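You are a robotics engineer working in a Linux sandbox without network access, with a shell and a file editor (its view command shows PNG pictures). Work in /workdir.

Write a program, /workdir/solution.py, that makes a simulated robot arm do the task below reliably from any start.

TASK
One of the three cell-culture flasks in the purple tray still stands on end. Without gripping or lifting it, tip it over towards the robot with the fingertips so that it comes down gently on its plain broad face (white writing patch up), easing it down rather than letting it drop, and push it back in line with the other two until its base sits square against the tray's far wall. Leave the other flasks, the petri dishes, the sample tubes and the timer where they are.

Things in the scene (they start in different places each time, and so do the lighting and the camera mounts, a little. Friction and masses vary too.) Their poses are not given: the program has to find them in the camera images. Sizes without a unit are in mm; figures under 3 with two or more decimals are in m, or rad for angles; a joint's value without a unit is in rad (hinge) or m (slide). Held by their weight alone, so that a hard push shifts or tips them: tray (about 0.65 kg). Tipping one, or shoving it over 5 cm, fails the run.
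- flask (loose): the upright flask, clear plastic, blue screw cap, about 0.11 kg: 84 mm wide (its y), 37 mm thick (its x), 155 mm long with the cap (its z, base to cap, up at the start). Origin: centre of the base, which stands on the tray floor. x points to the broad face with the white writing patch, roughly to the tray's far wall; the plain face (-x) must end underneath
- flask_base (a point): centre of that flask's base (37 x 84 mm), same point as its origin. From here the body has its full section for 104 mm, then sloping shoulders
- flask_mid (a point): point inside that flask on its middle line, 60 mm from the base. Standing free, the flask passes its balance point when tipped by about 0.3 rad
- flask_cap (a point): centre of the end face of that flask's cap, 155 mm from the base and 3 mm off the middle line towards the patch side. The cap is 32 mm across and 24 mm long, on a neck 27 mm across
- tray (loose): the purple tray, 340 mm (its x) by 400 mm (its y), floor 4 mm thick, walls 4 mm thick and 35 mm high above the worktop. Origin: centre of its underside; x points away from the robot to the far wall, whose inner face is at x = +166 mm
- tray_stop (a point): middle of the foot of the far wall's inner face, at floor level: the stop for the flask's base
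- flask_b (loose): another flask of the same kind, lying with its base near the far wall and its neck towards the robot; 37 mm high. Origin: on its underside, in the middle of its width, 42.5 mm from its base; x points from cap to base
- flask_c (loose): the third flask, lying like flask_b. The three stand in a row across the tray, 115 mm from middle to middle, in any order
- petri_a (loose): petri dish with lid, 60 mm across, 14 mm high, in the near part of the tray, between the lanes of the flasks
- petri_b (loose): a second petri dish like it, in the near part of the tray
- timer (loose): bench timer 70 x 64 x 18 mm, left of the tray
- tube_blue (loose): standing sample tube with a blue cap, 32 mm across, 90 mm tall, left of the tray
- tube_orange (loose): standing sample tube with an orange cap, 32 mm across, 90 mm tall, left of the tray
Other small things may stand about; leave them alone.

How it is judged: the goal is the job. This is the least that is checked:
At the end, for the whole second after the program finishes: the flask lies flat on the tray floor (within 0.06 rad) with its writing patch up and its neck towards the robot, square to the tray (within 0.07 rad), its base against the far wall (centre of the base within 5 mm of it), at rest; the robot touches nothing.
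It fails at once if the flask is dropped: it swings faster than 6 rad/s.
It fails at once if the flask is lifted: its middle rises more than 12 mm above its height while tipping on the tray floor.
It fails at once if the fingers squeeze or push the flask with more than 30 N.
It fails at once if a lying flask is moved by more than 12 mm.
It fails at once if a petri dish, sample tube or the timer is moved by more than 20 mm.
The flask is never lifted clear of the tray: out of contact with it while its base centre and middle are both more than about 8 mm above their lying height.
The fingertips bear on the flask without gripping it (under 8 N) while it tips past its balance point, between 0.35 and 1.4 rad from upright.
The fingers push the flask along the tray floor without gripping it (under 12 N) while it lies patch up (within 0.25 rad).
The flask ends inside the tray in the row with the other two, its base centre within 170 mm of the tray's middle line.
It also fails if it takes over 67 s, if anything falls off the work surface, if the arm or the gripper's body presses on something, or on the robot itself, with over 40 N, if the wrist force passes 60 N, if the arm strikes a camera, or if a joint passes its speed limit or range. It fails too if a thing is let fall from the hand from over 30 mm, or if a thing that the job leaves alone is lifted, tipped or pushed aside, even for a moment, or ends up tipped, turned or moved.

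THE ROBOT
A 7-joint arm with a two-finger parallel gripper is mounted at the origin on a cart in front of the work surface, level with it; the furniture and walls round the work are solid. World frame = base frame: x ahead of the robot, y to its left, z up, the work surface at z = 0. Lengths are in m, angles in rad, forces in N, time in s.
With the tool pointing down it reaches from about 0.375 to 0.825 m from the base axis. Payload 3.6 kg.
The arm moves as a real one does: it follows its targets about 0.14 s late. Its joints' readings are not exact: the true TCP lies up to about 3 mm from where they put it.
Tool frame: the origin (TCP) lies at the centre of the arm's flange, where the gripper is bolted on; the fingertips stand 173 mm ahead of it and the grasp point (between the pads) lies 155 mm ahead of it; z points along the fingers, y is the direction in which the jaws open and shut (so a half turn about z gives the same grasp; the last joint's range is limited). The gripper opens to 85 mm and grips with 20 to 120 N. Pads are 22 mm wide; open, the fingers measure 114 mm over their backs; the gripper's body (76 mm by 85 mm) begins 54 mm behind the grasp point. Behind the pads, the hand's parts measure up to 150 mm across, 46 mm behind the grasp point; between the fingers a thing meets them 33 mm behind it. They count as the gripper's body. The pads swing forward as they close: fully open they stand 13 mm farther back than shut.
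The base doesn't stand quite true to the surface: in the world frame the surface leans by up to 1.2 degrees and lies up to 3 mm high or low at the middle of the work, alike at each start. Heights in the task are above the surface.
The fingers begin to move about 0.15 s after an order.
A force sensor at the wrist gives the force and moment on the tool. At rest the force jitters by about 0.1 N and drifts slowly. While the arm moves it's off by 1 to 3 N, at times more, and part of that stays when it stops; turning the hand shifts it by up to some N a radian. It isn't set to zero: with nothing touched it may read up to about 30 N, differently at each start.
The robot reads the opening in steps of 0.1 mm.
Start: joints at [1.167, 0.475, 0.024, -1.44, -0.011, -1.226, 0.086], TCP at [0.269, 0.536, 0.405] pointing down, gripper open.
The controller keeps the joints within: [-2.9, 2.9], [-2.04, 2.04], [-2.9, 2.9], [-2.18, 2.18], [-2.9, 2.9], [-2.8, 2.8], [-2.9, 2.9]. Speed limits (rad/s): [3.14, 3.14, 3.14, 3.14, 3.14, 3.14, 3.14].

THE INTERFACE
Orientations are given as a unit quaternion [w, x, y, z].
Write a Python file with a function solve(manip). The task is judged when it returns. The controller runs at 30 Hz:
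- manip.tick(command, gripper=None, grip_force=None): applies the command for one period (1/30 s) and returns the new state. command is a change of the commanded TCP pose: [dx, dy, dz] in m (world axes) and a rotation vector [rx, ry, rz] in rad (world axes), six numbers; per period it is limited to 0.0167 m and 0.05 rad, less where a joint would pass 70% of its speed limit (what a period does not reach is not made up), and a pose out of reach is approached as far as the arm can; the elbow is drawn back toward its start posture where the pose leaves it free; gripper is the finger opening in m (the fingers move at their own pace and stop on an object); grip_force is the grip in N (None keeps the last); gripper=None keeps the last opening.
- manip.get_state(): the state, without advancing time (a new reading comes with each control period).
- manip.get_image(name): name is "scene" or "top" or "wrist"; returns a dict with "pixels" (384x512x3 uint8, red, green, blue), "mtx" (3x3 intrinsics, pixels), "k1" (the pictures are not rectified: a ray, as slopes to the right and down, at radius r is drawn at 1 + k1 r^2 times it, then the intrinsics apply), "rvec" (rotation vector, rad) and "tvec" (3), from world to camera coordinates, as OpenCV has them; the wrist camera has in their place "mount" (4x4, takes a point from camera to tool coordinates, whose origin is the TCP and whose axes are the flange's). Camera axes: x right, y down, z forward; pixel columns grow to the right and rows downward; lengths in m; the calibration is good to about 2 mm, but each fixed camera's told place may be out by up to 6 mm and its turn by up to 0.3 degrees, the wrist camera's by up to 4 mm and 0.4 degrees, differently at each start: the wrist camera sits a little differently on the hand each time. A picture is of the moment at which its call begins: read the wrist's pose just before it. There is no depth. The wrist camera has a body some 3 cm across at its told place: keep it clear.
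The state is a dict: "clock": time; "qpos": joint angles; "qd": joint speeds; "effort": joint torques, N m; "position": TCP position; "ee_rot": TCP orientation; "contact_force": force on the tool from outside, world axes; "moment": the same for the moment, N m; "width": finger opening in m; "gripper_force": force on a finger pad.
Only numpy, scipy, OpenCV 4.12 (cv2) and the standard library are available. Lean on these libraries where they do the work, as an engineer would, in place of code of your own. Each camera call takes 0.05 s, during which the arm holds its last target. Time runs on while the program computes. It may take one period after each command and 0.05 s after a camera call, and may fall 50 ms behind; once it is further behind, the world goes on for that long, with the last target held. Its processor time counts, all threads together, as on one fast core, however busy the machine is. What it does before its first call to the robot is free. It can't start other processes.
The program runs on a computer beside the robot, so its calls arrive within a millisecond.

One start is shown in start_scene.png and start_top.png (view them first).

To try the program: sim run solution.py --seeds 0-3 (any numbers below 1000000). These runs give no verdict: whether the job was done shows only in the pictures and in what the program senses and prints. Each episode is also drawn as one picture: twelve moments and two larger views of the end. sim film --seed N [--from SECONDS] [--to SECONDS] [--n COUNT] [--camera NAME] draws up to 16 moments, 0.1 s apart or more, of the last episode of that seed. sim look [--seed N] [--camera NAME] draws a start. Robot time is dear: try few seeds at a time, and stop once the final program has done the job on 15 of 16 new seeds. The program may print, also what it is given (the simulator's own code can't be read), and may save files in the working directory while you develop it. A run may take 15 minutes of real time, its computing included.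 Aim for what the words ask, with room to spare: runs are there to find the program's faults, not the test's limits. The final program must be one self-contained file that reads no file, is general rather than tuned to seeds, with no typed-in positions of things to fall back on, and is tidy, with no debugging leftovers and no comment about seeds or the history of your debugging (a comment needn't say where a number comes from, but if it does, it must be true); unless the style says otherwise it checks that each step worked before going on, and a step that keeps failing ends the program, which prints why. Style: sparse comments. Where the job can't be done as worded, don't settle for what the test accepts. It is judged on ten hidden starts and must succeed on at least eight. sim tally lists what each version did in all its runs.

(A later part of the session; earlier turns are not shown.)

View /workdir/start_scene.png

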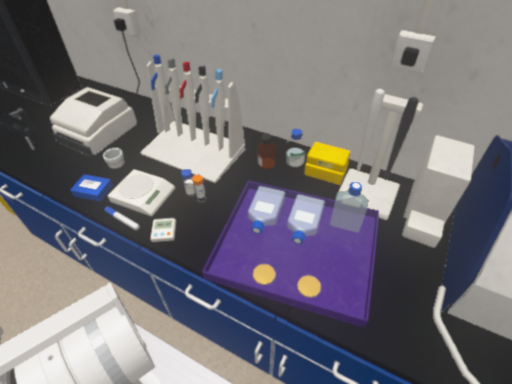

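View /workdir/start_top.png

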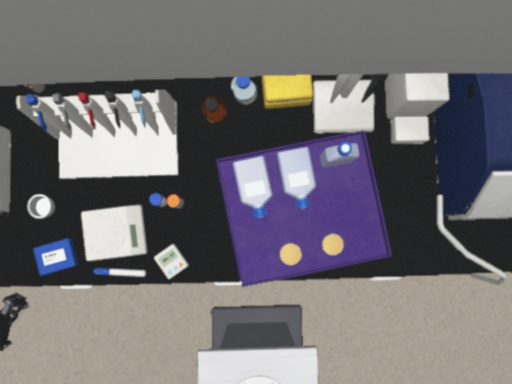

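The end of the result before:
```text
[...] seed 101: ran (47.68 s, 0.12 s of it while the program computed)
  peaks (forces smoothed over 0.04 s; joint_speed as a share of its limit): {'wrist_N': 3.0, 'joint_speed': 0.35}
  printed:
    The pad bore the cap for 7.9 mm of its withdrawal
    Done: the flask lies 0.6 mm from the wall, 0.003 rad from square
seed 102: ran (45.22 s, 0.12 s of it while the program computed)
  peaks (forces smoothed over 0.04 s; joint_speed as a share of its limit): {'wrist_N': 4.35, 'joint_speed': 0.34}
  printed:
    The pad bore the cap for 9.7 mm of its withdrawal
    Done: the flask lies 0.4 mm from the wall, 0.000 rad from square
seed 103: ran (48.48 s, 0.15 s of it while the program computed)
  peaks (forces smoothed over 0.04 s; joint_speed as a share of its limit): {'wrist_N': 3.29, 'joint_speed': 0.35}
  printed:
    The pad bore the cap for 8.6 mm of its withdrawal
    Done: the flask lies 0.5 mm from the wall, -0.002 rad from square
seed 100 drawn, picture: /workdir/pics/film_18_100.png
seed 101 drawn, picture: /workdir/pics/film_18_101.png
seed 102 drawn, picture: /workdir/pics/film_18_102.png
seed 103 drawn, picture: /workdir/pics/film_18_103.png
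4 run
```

```bash
cd /workdir; cat > ends.py <<'E'
import sys,glob,cv2,numpy as np,os
T=[]
for s in sys.argv[1:]:
    im=cv2.imread(max(glob.glob(f'pics/film_*_{s}.png'),key=os.path.getmtime))
    c=lambda x,y:cv2.resize(im[y+80:y+200,x+80:x+240],(300,225),interpolation=cv2.INTER_CUBIC)
    t=np.hstack([np.vstack([c(0,0),c(900,450)]),im[675:,:600]]);cv2.putText(t,s,(5,25),0,.8,(0,255,255),2);T.append(t)
cv2.imwrite('pics/ends.png',np.vstack([np.hstack(T[i:i+2]) for i in range(0,len(T),2)]))
E
python3 ends.py 100 101 102 103; f=$(sim film --seed 102 --from 12 --to 31 --n 16 --camera wrist | grep -o '/work.*png'); cp $f pics/cur.png
```

View /workdir/pics/ends.png

View /workdir/pics/cur.png

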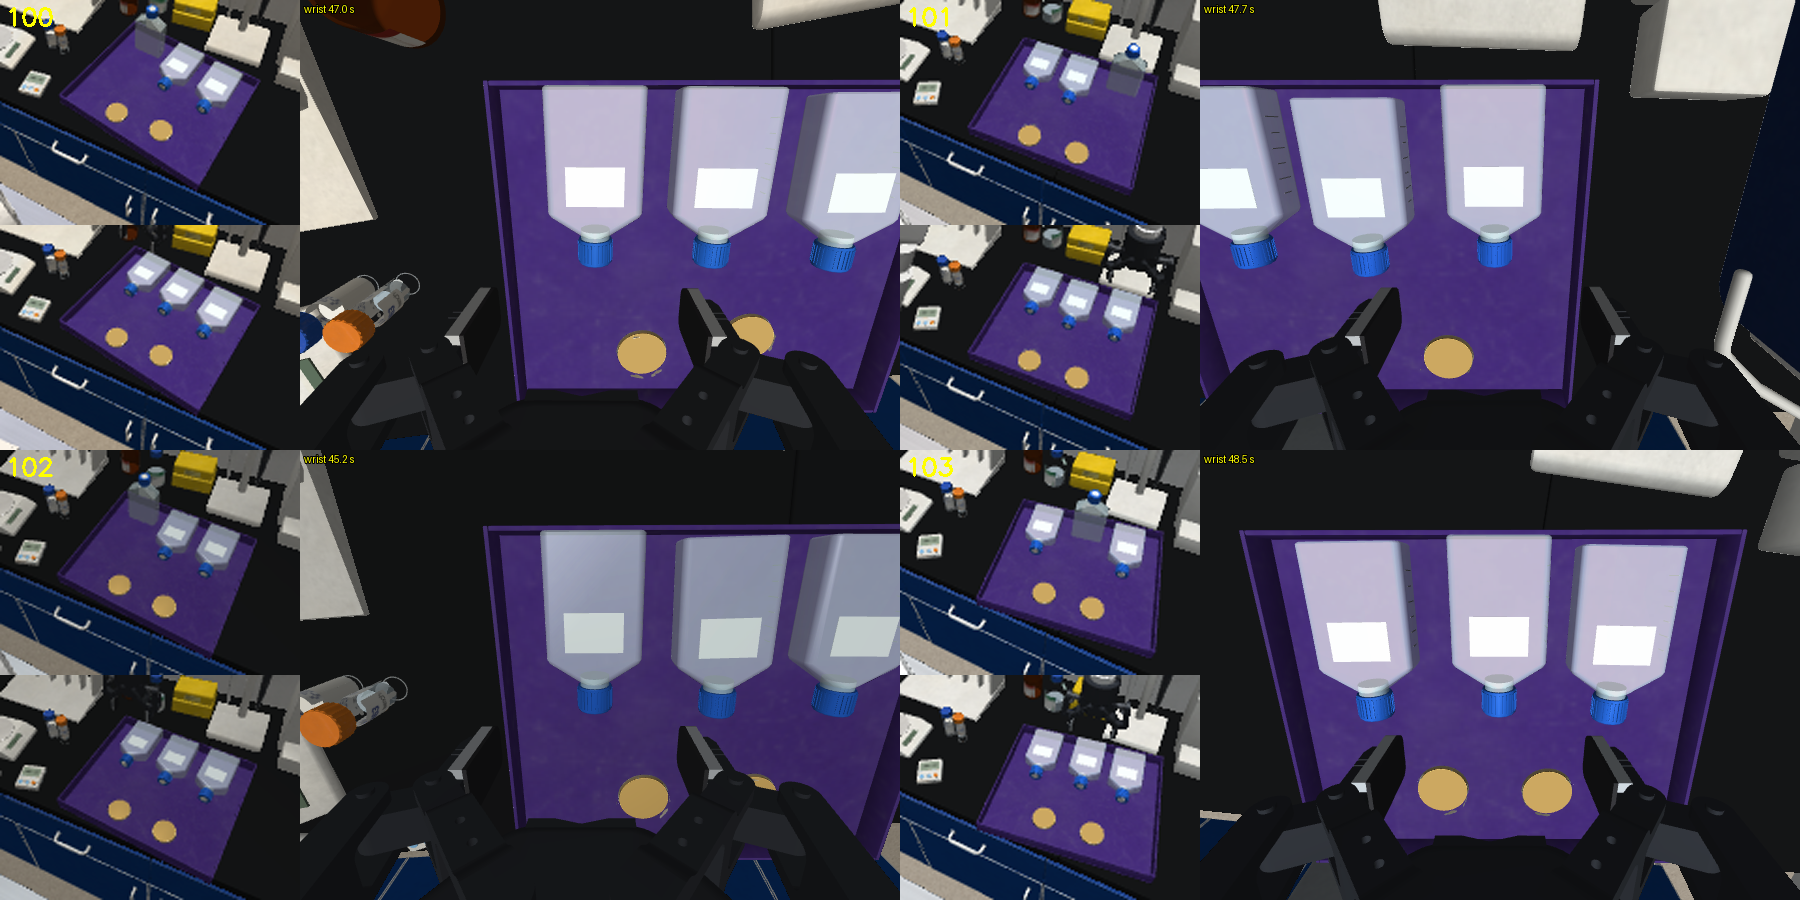

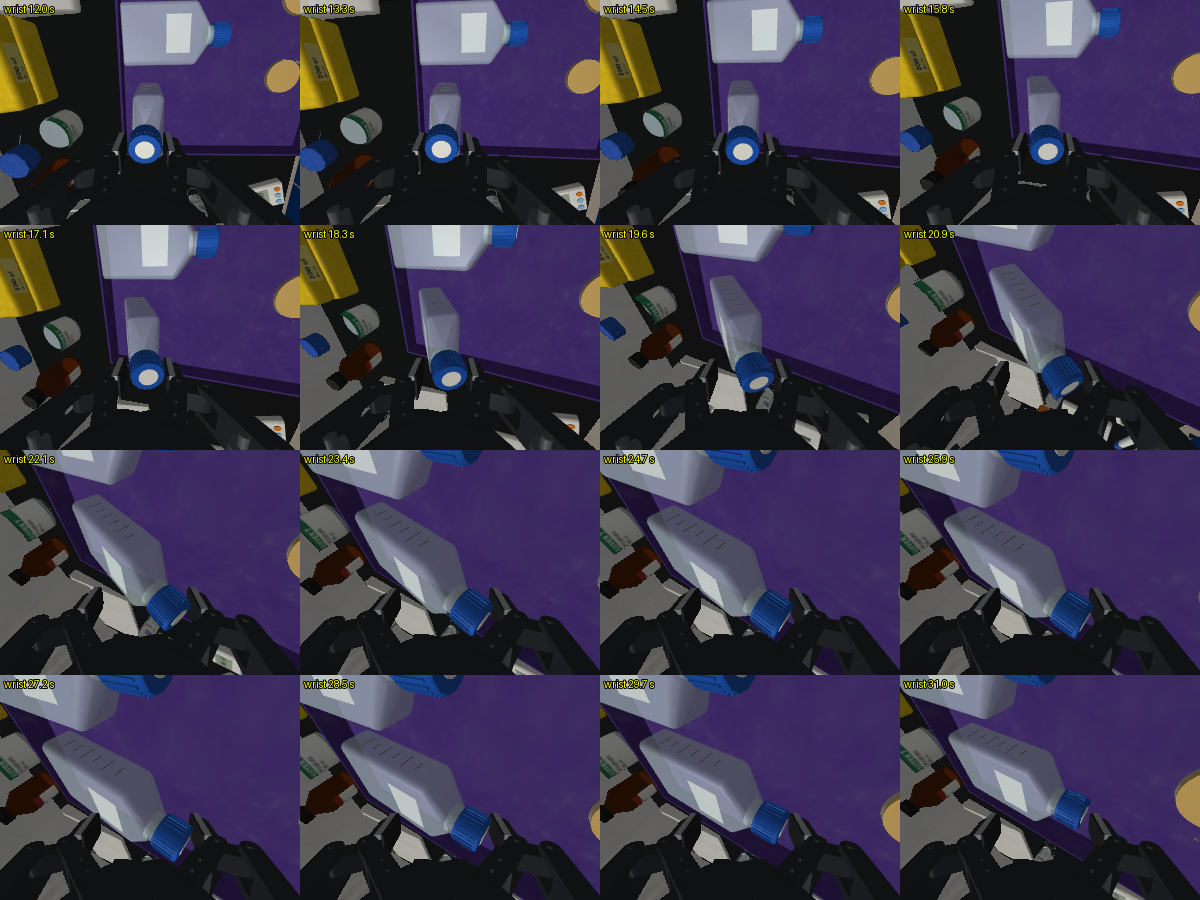

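```bash
cd /workdir; sim run solution.py --seeds 104-109 | grep -v drawn | tee o1.txt; if ! grep -qE 'Warning|Stopped|stopped' o1.txt; then sim run solution.py --seeds 110-115 | grep -v drawn; fi
```

```text
seed 104: ran (46.98 s, 0.15 s of it while the program computed)
  peaks (forces smoothed over 0.04 s; joint_speed as a share of its limit): {'wrist_N': 4.18, 'joint_speed': 0.34}
  printed:
    The pad bore the cap for 7.8 mm of its withdrawal
    Done: the flask lies 0.6 mm from the wall, -0.001 rad from square
seed 105: ran (48.99 s, 0.12 s of it while the program computed)
  peaks (forces smoothed over 0.04 s; joint_speed as a share of its limit): {'wrist_N': 4.18, 'joint_speed': 0.35}
  printed:
    The pad bore the cap for 8.6 mm of its withdrawal
    Done: the flask lies 0.4 mm from the wall, 0.004 rad from square
seed 106: ran (46.05 s, 0.15 s of it while the program computed)
  peaks (forces smoothed over 0.04 s; joint_speed as a share of its limit): {'wrist_N': 4.59, 'joint_speed': 0.34}
  printed:
    The pad bore the cap for 8.1 mm of its withdrawal
    Done: the flask lies 0.7 mm from the wall, -0.003 rad from square
seed 107: ran (47.73 s, 0.17 s of it while the program computed)
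  peaks (forces smoothed over 0.04 s; joint_speed as a share of its limit): {'wrist_N': 3.32, 'joint_speed': 0.35}
  printed:
    The pad bore the cap for 9.0 mm of its withdrawal
    Done: the flask lies 0.2 mm from the wall, 0.002 rad from square
seed 108: ran (46.93 s, 0.17 s of it while the program computed)
  peaks (forces smoothed over 0.04 s; joint_speed as a share of its limit): {'wrist_N': 3.39, 'joint_speed': 0.34}
  printed:
    The pad bore the cap for 9.1 mm of its withdrawal
    Done: the flask lies 0.5 mm from the wall, 0.000 rad from square
seed 109: ran (46.57 s, 0.13 s of it while the program computed)
  peaks (forces smoothed over 0.04 s; joint_speed as a share of its limit): {'wrist_N': 5.44, 'joint_speed': 0.34}
  printed:
    The pad bore the cap for 8.2 mm of its withdrawal
    Done: the flask lies 0.5 mm from the wall, -0.006 rad from square
6 run
seed 110: ran (46.93 s, 0.13 s of it while the program computed)
  peaks (forces smoothed over 0.04 s; joint_speed as a share of its limit): {'wrist_N': 3.0, 'joint_speed': 0.34}
  printed:
    The pad bore the cap for 7.4 mm of its withdrawal
    Done: the flask lies 0.4 mm from the wall, -0.001 rad from square
seed 111: ran (47.67 s, 0.17 s of it while the program computed)
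  peaks (forces smoothed over 0.04 s; joint_speed as a share of its limit): {'wrist_N': 3.11, 'joint_speed': 0.35}
  printed:
    The pad bore the cap for 8.5 mm of its withdrawal
    Done: the flask lies 0.6 mm from the wall, 0.001 rad from square
seed 112: ran (46.24 s, 0.14 s of it while the program computed)
  peaks (forces smoothed over 0.04 s; joint_speed as a share of its limit): {'wrist_N': 4.07, 'joint_speed': 0.34}
  printed:
    The pad bore the cap for 8.0 mm of its withdrawal
    Done: the flask lies 0.3 mm from the wall, 0.001 rad from square
seed 113: ran (47.76 s, 0.16 s of it while the program computed)
  peaks (forces smoothed over 0.04 s; joint_speed as a share of its limit): {'wrist_N': 5.97, 'joint_speed': 0.35}
  printed:
    The pad bore the cap for 8.8 mm of its withdrawal
    Done: the flask lies 0.3 mm from the wall, -0.001 rad from square
seed 114: ran (45.9 s, 0.17 s of it while the program computed)
  peaks (forces smoothed over 0.04 s; joint_speed as a share of its limit): {'wrist_N': 3.42, 'joint_speed': 0.35}
  printed:
    The pad bore the cap for 9.1 mm of its withdrawal
    Done: the flask lies 0.3 mm from the wall, 0.000 rad from square
seed 115: ran (47.18 s, 0.28 s of it while the program computed)
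  peaks (forces smoothed over 0.04 s; joint_speed as a share of its limit): {'wrist_N': 2.93, 'joint_speed': 0.35}
  printed:
    The pad bore the cap for 9.7 mm of its withdrawal
    Done: the flask lies 0.6 mm from the wall, -0.001 rad from square
6 run
```

```bash
cd /workdir; python3 ends.py $(seq 104 109); mv pics/ends.png pics/e1.png; python3 ends.py $(seq 110 115); mv pics/ends.png pics/e2.png
python3 - <<'E'
import glob,cv2,numpy as np
T=[]
for s in range(100,116):
    im=cv2.imread(glob.glob(f'pics/film_*_{s}.png')[0]);a=im[60:200,70:250];b=im[510:650,970:1150]
    d=cv2.absdiff(a,b).max(2);t=(a*.5).astype('u1');t[...,2]=np.maximum(t[...,2],np.clip(d*4.,0,255).astype('u1'))
    t=cv2.resize(t,None,fx=2.5,fy=2.5,interpolation=0);cv2.putText(t,str(s),(5,25),0,.8,(0,255,255),2);T.append(t)
cv2.imwrite('pics/diff.png',np.vstack([np.hstack(T[i:i+4]) for i in range(0,16,4)]))
E
md5sum solution.py; sim tally
```

View /workdir/pics/e1.png

View /workdir/pics/e2.png

View /workdir/pics/diff.png

```text
411cbb0e5b49637c85792f791123dc26  solution.py
version 1, grab.py: 6 runs, on seeds 0-5; peak wrist force 0 N, highest fall 0 mm, largest shift of a thing to be left alone 0 mm
version 2, ex1.py: 1 runs, on seeds 0; peak wrist force 1 N, highest fall 0 mm, largest shift of a thing to be left alone 0 mm
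version 3, dev.py: 1 runs, on seeds 0; peak wrist force 5 N, highest fall 0 mm, largest shift of a thing to be left alone 0 mm
version 4, dev.py: 3 runs, on seeds 1,3,5; peak wrist force 4 N, highest fall 0 mm, largest shift of a thing to be left alone 0 mm
version 5, dev.py: 1 runs, on seeds 5; peak wrist force 4 N, highest fall 0 mm, largest shift of a thing to be left alone 0 mm
version 6, dev_skew.py: 1 runs, on seeds 4; peak wrist force 3 N, highest fall 0 mm, largest shift of a thing to be left alone 0 mm
version 7, dev_lim.py: 1 runs, on seeds 5; peak wrist force 5 N, highest fall 0 mm, largest shift of a thing to be left alone 0 mm
version 8, solution.py as it stands: 16 runs, on seeds 100-115; peak wrist force 6 N, highest fall 0 mm, largest shift of a thing to be left alone 0 mm
```

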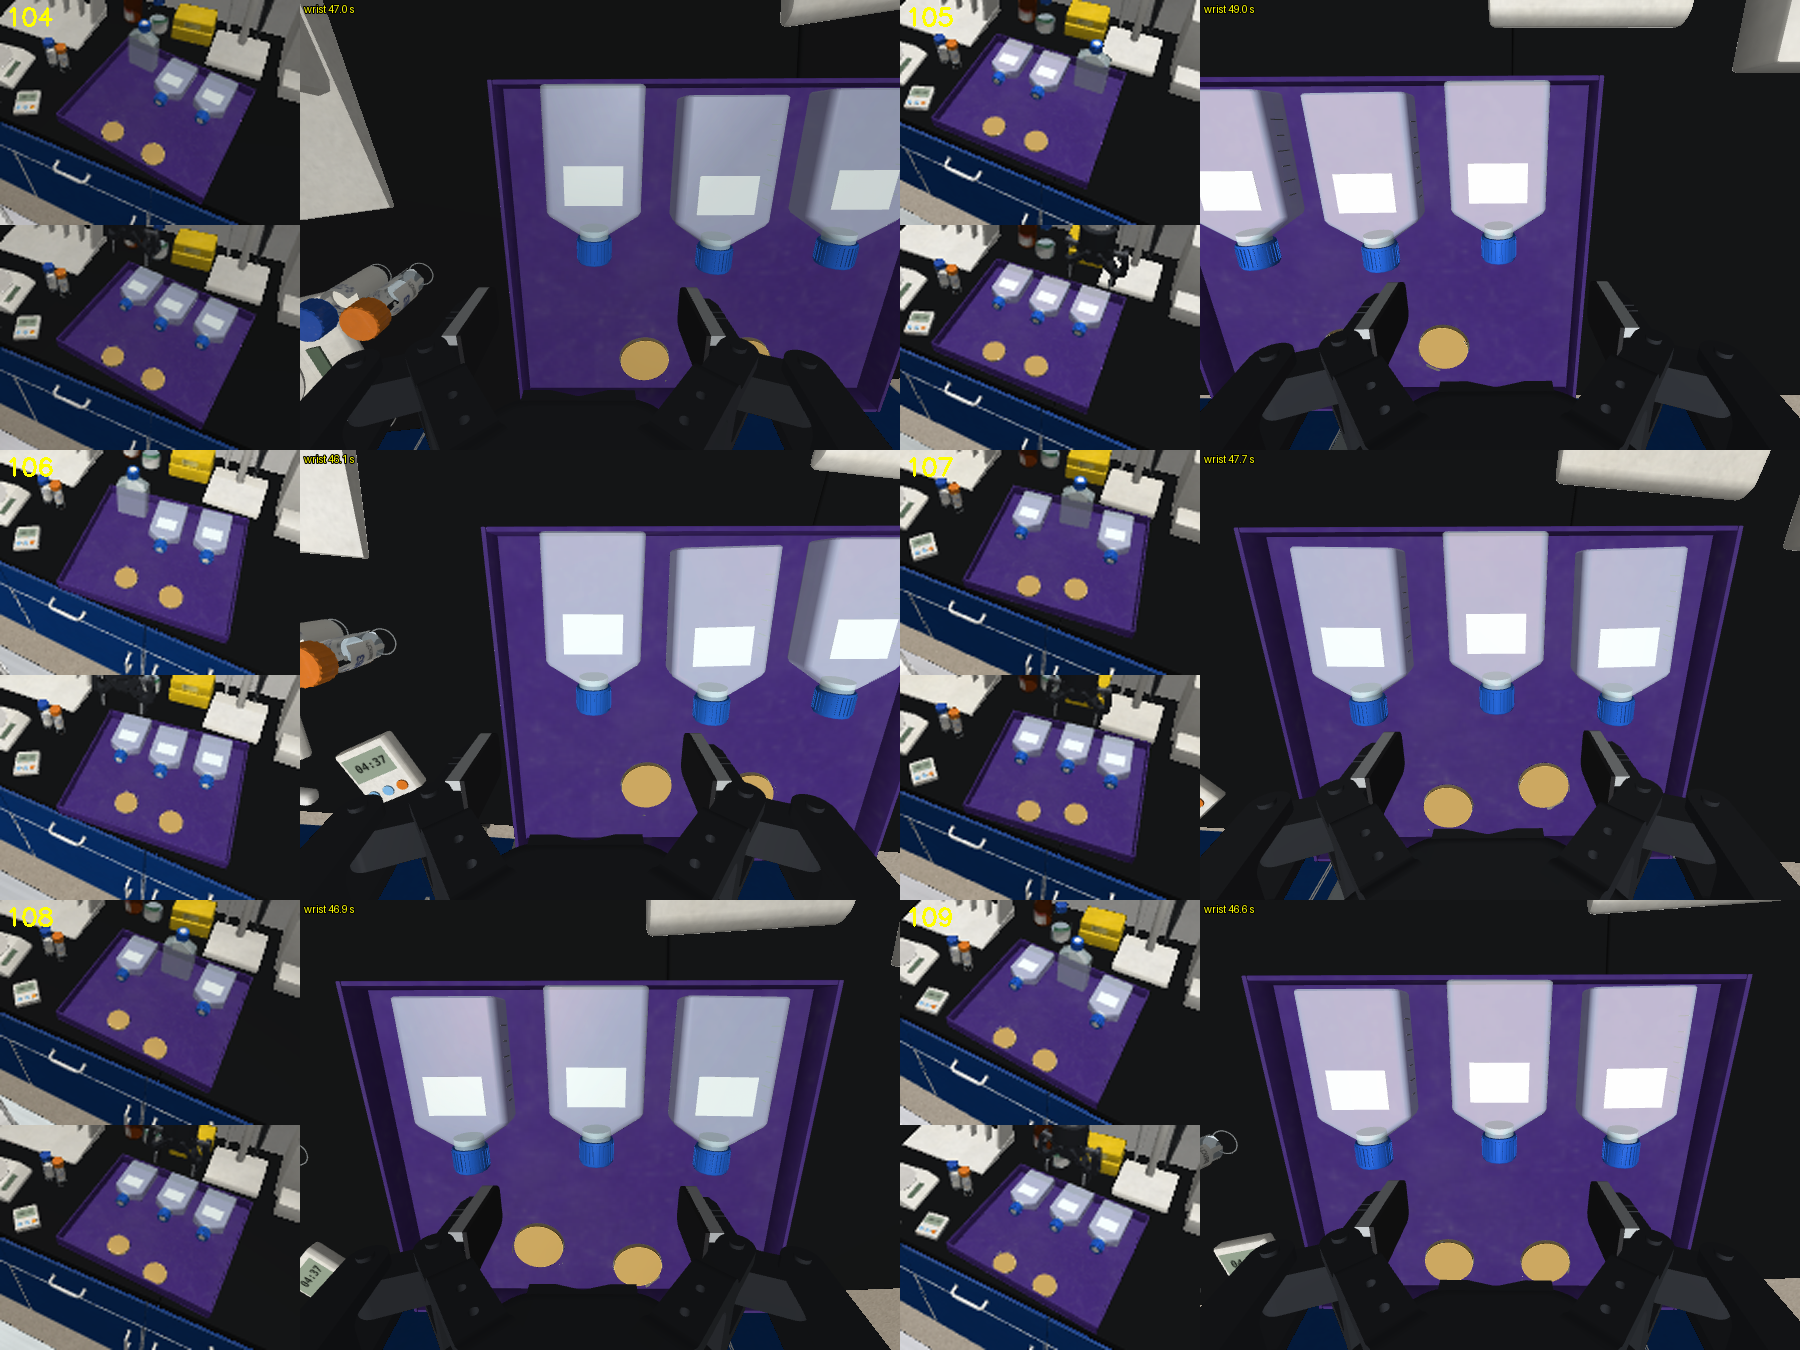

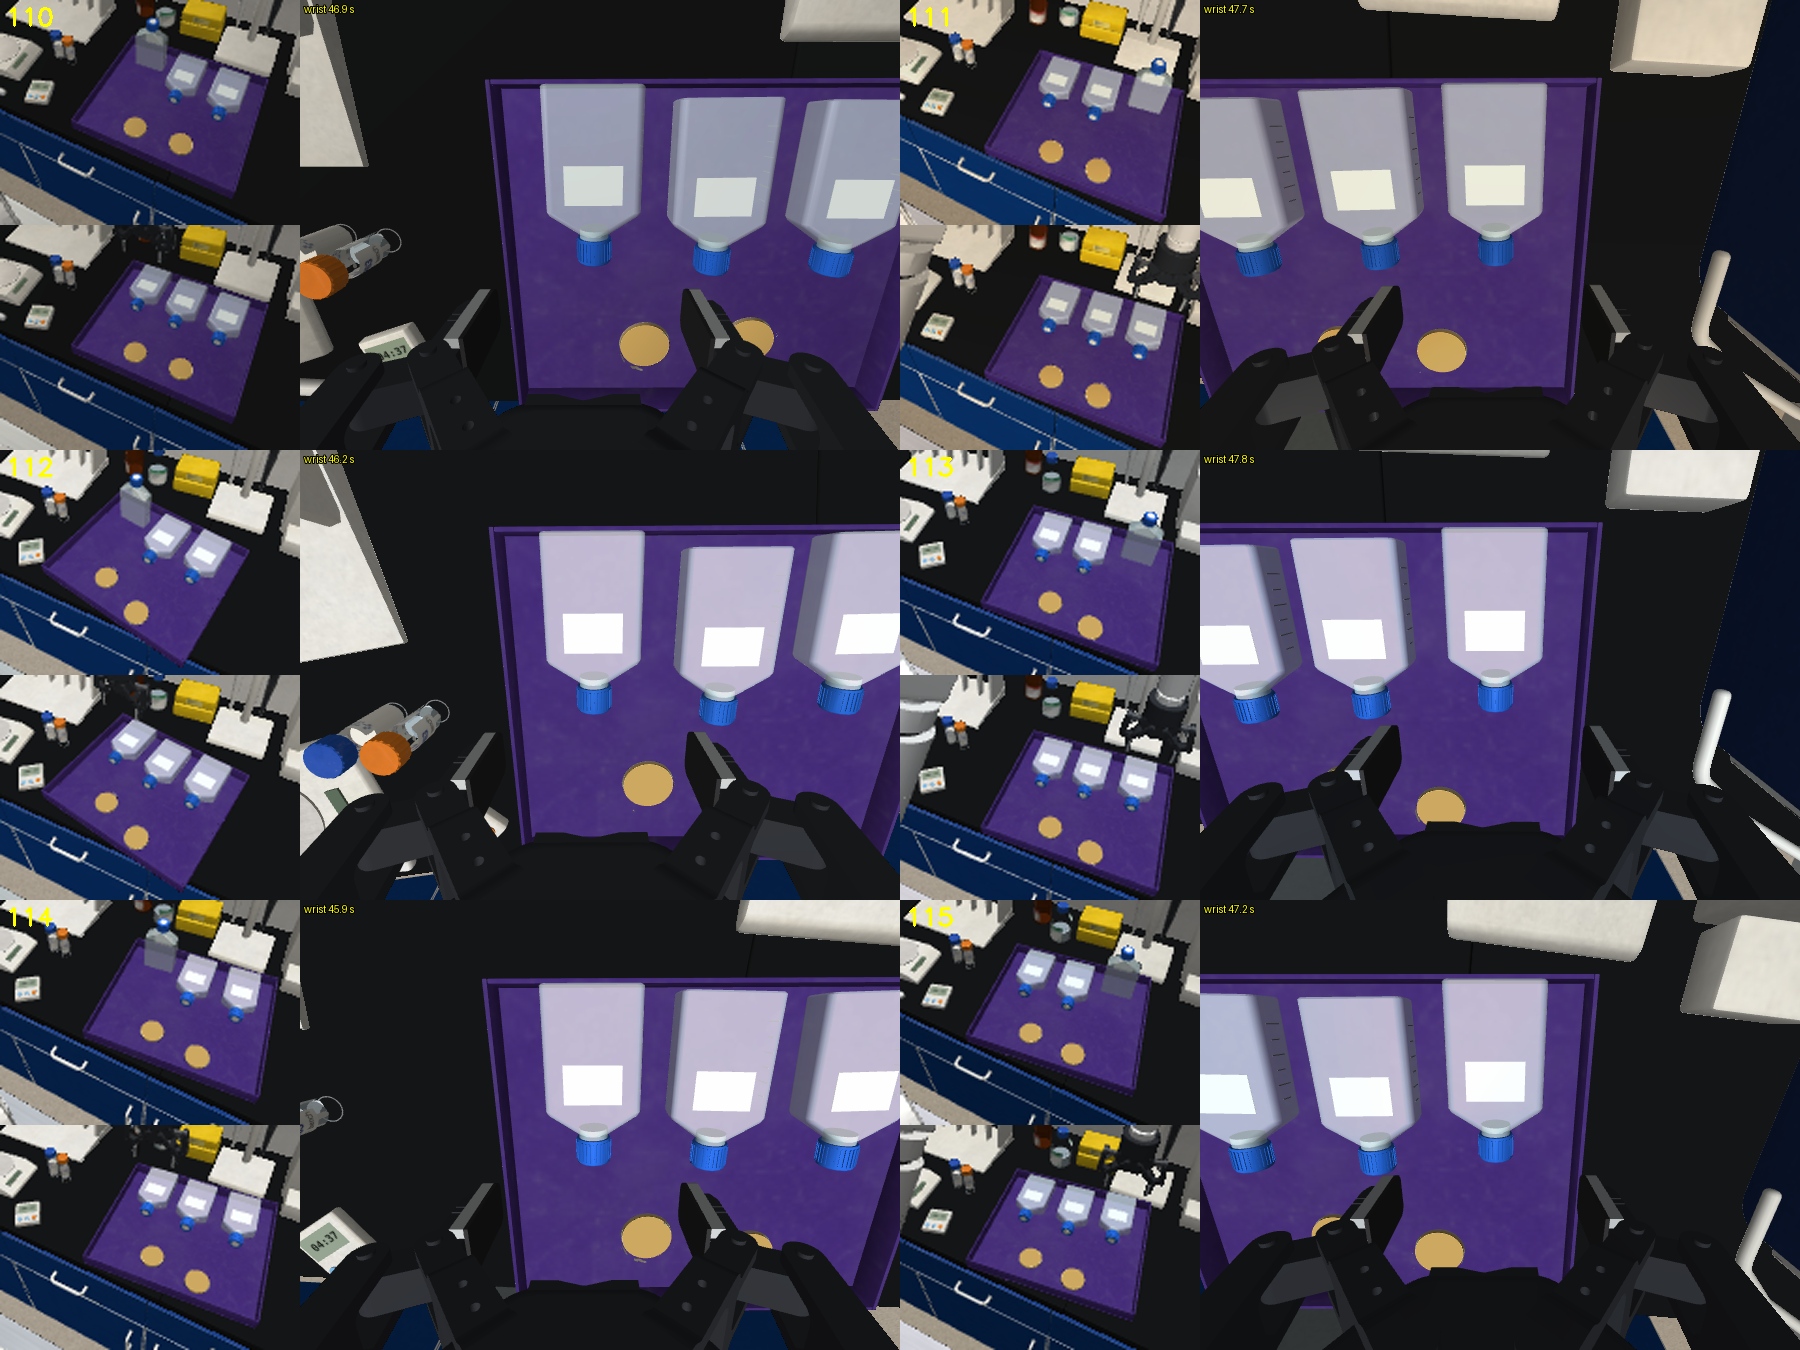

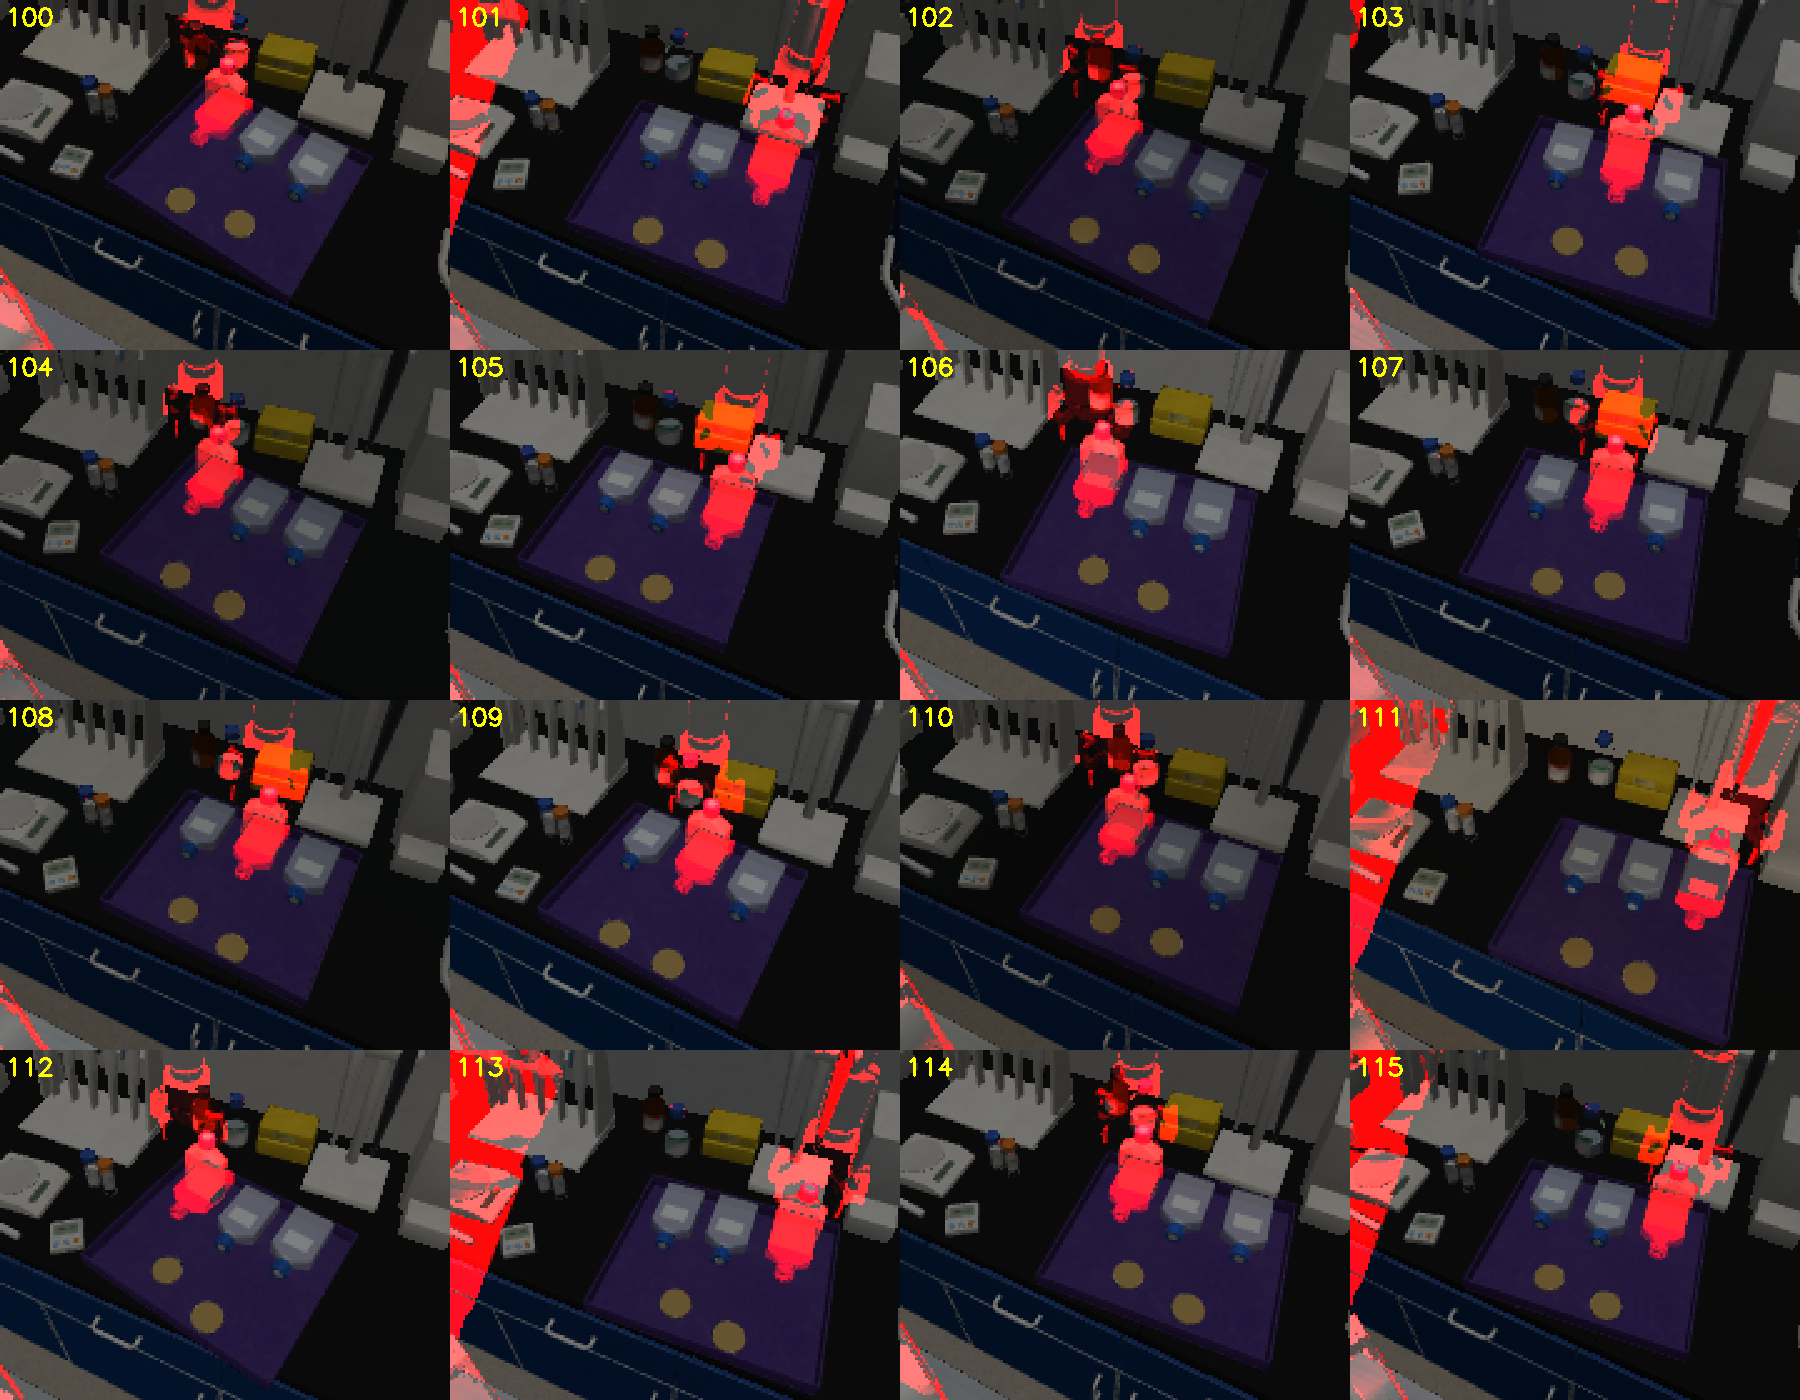

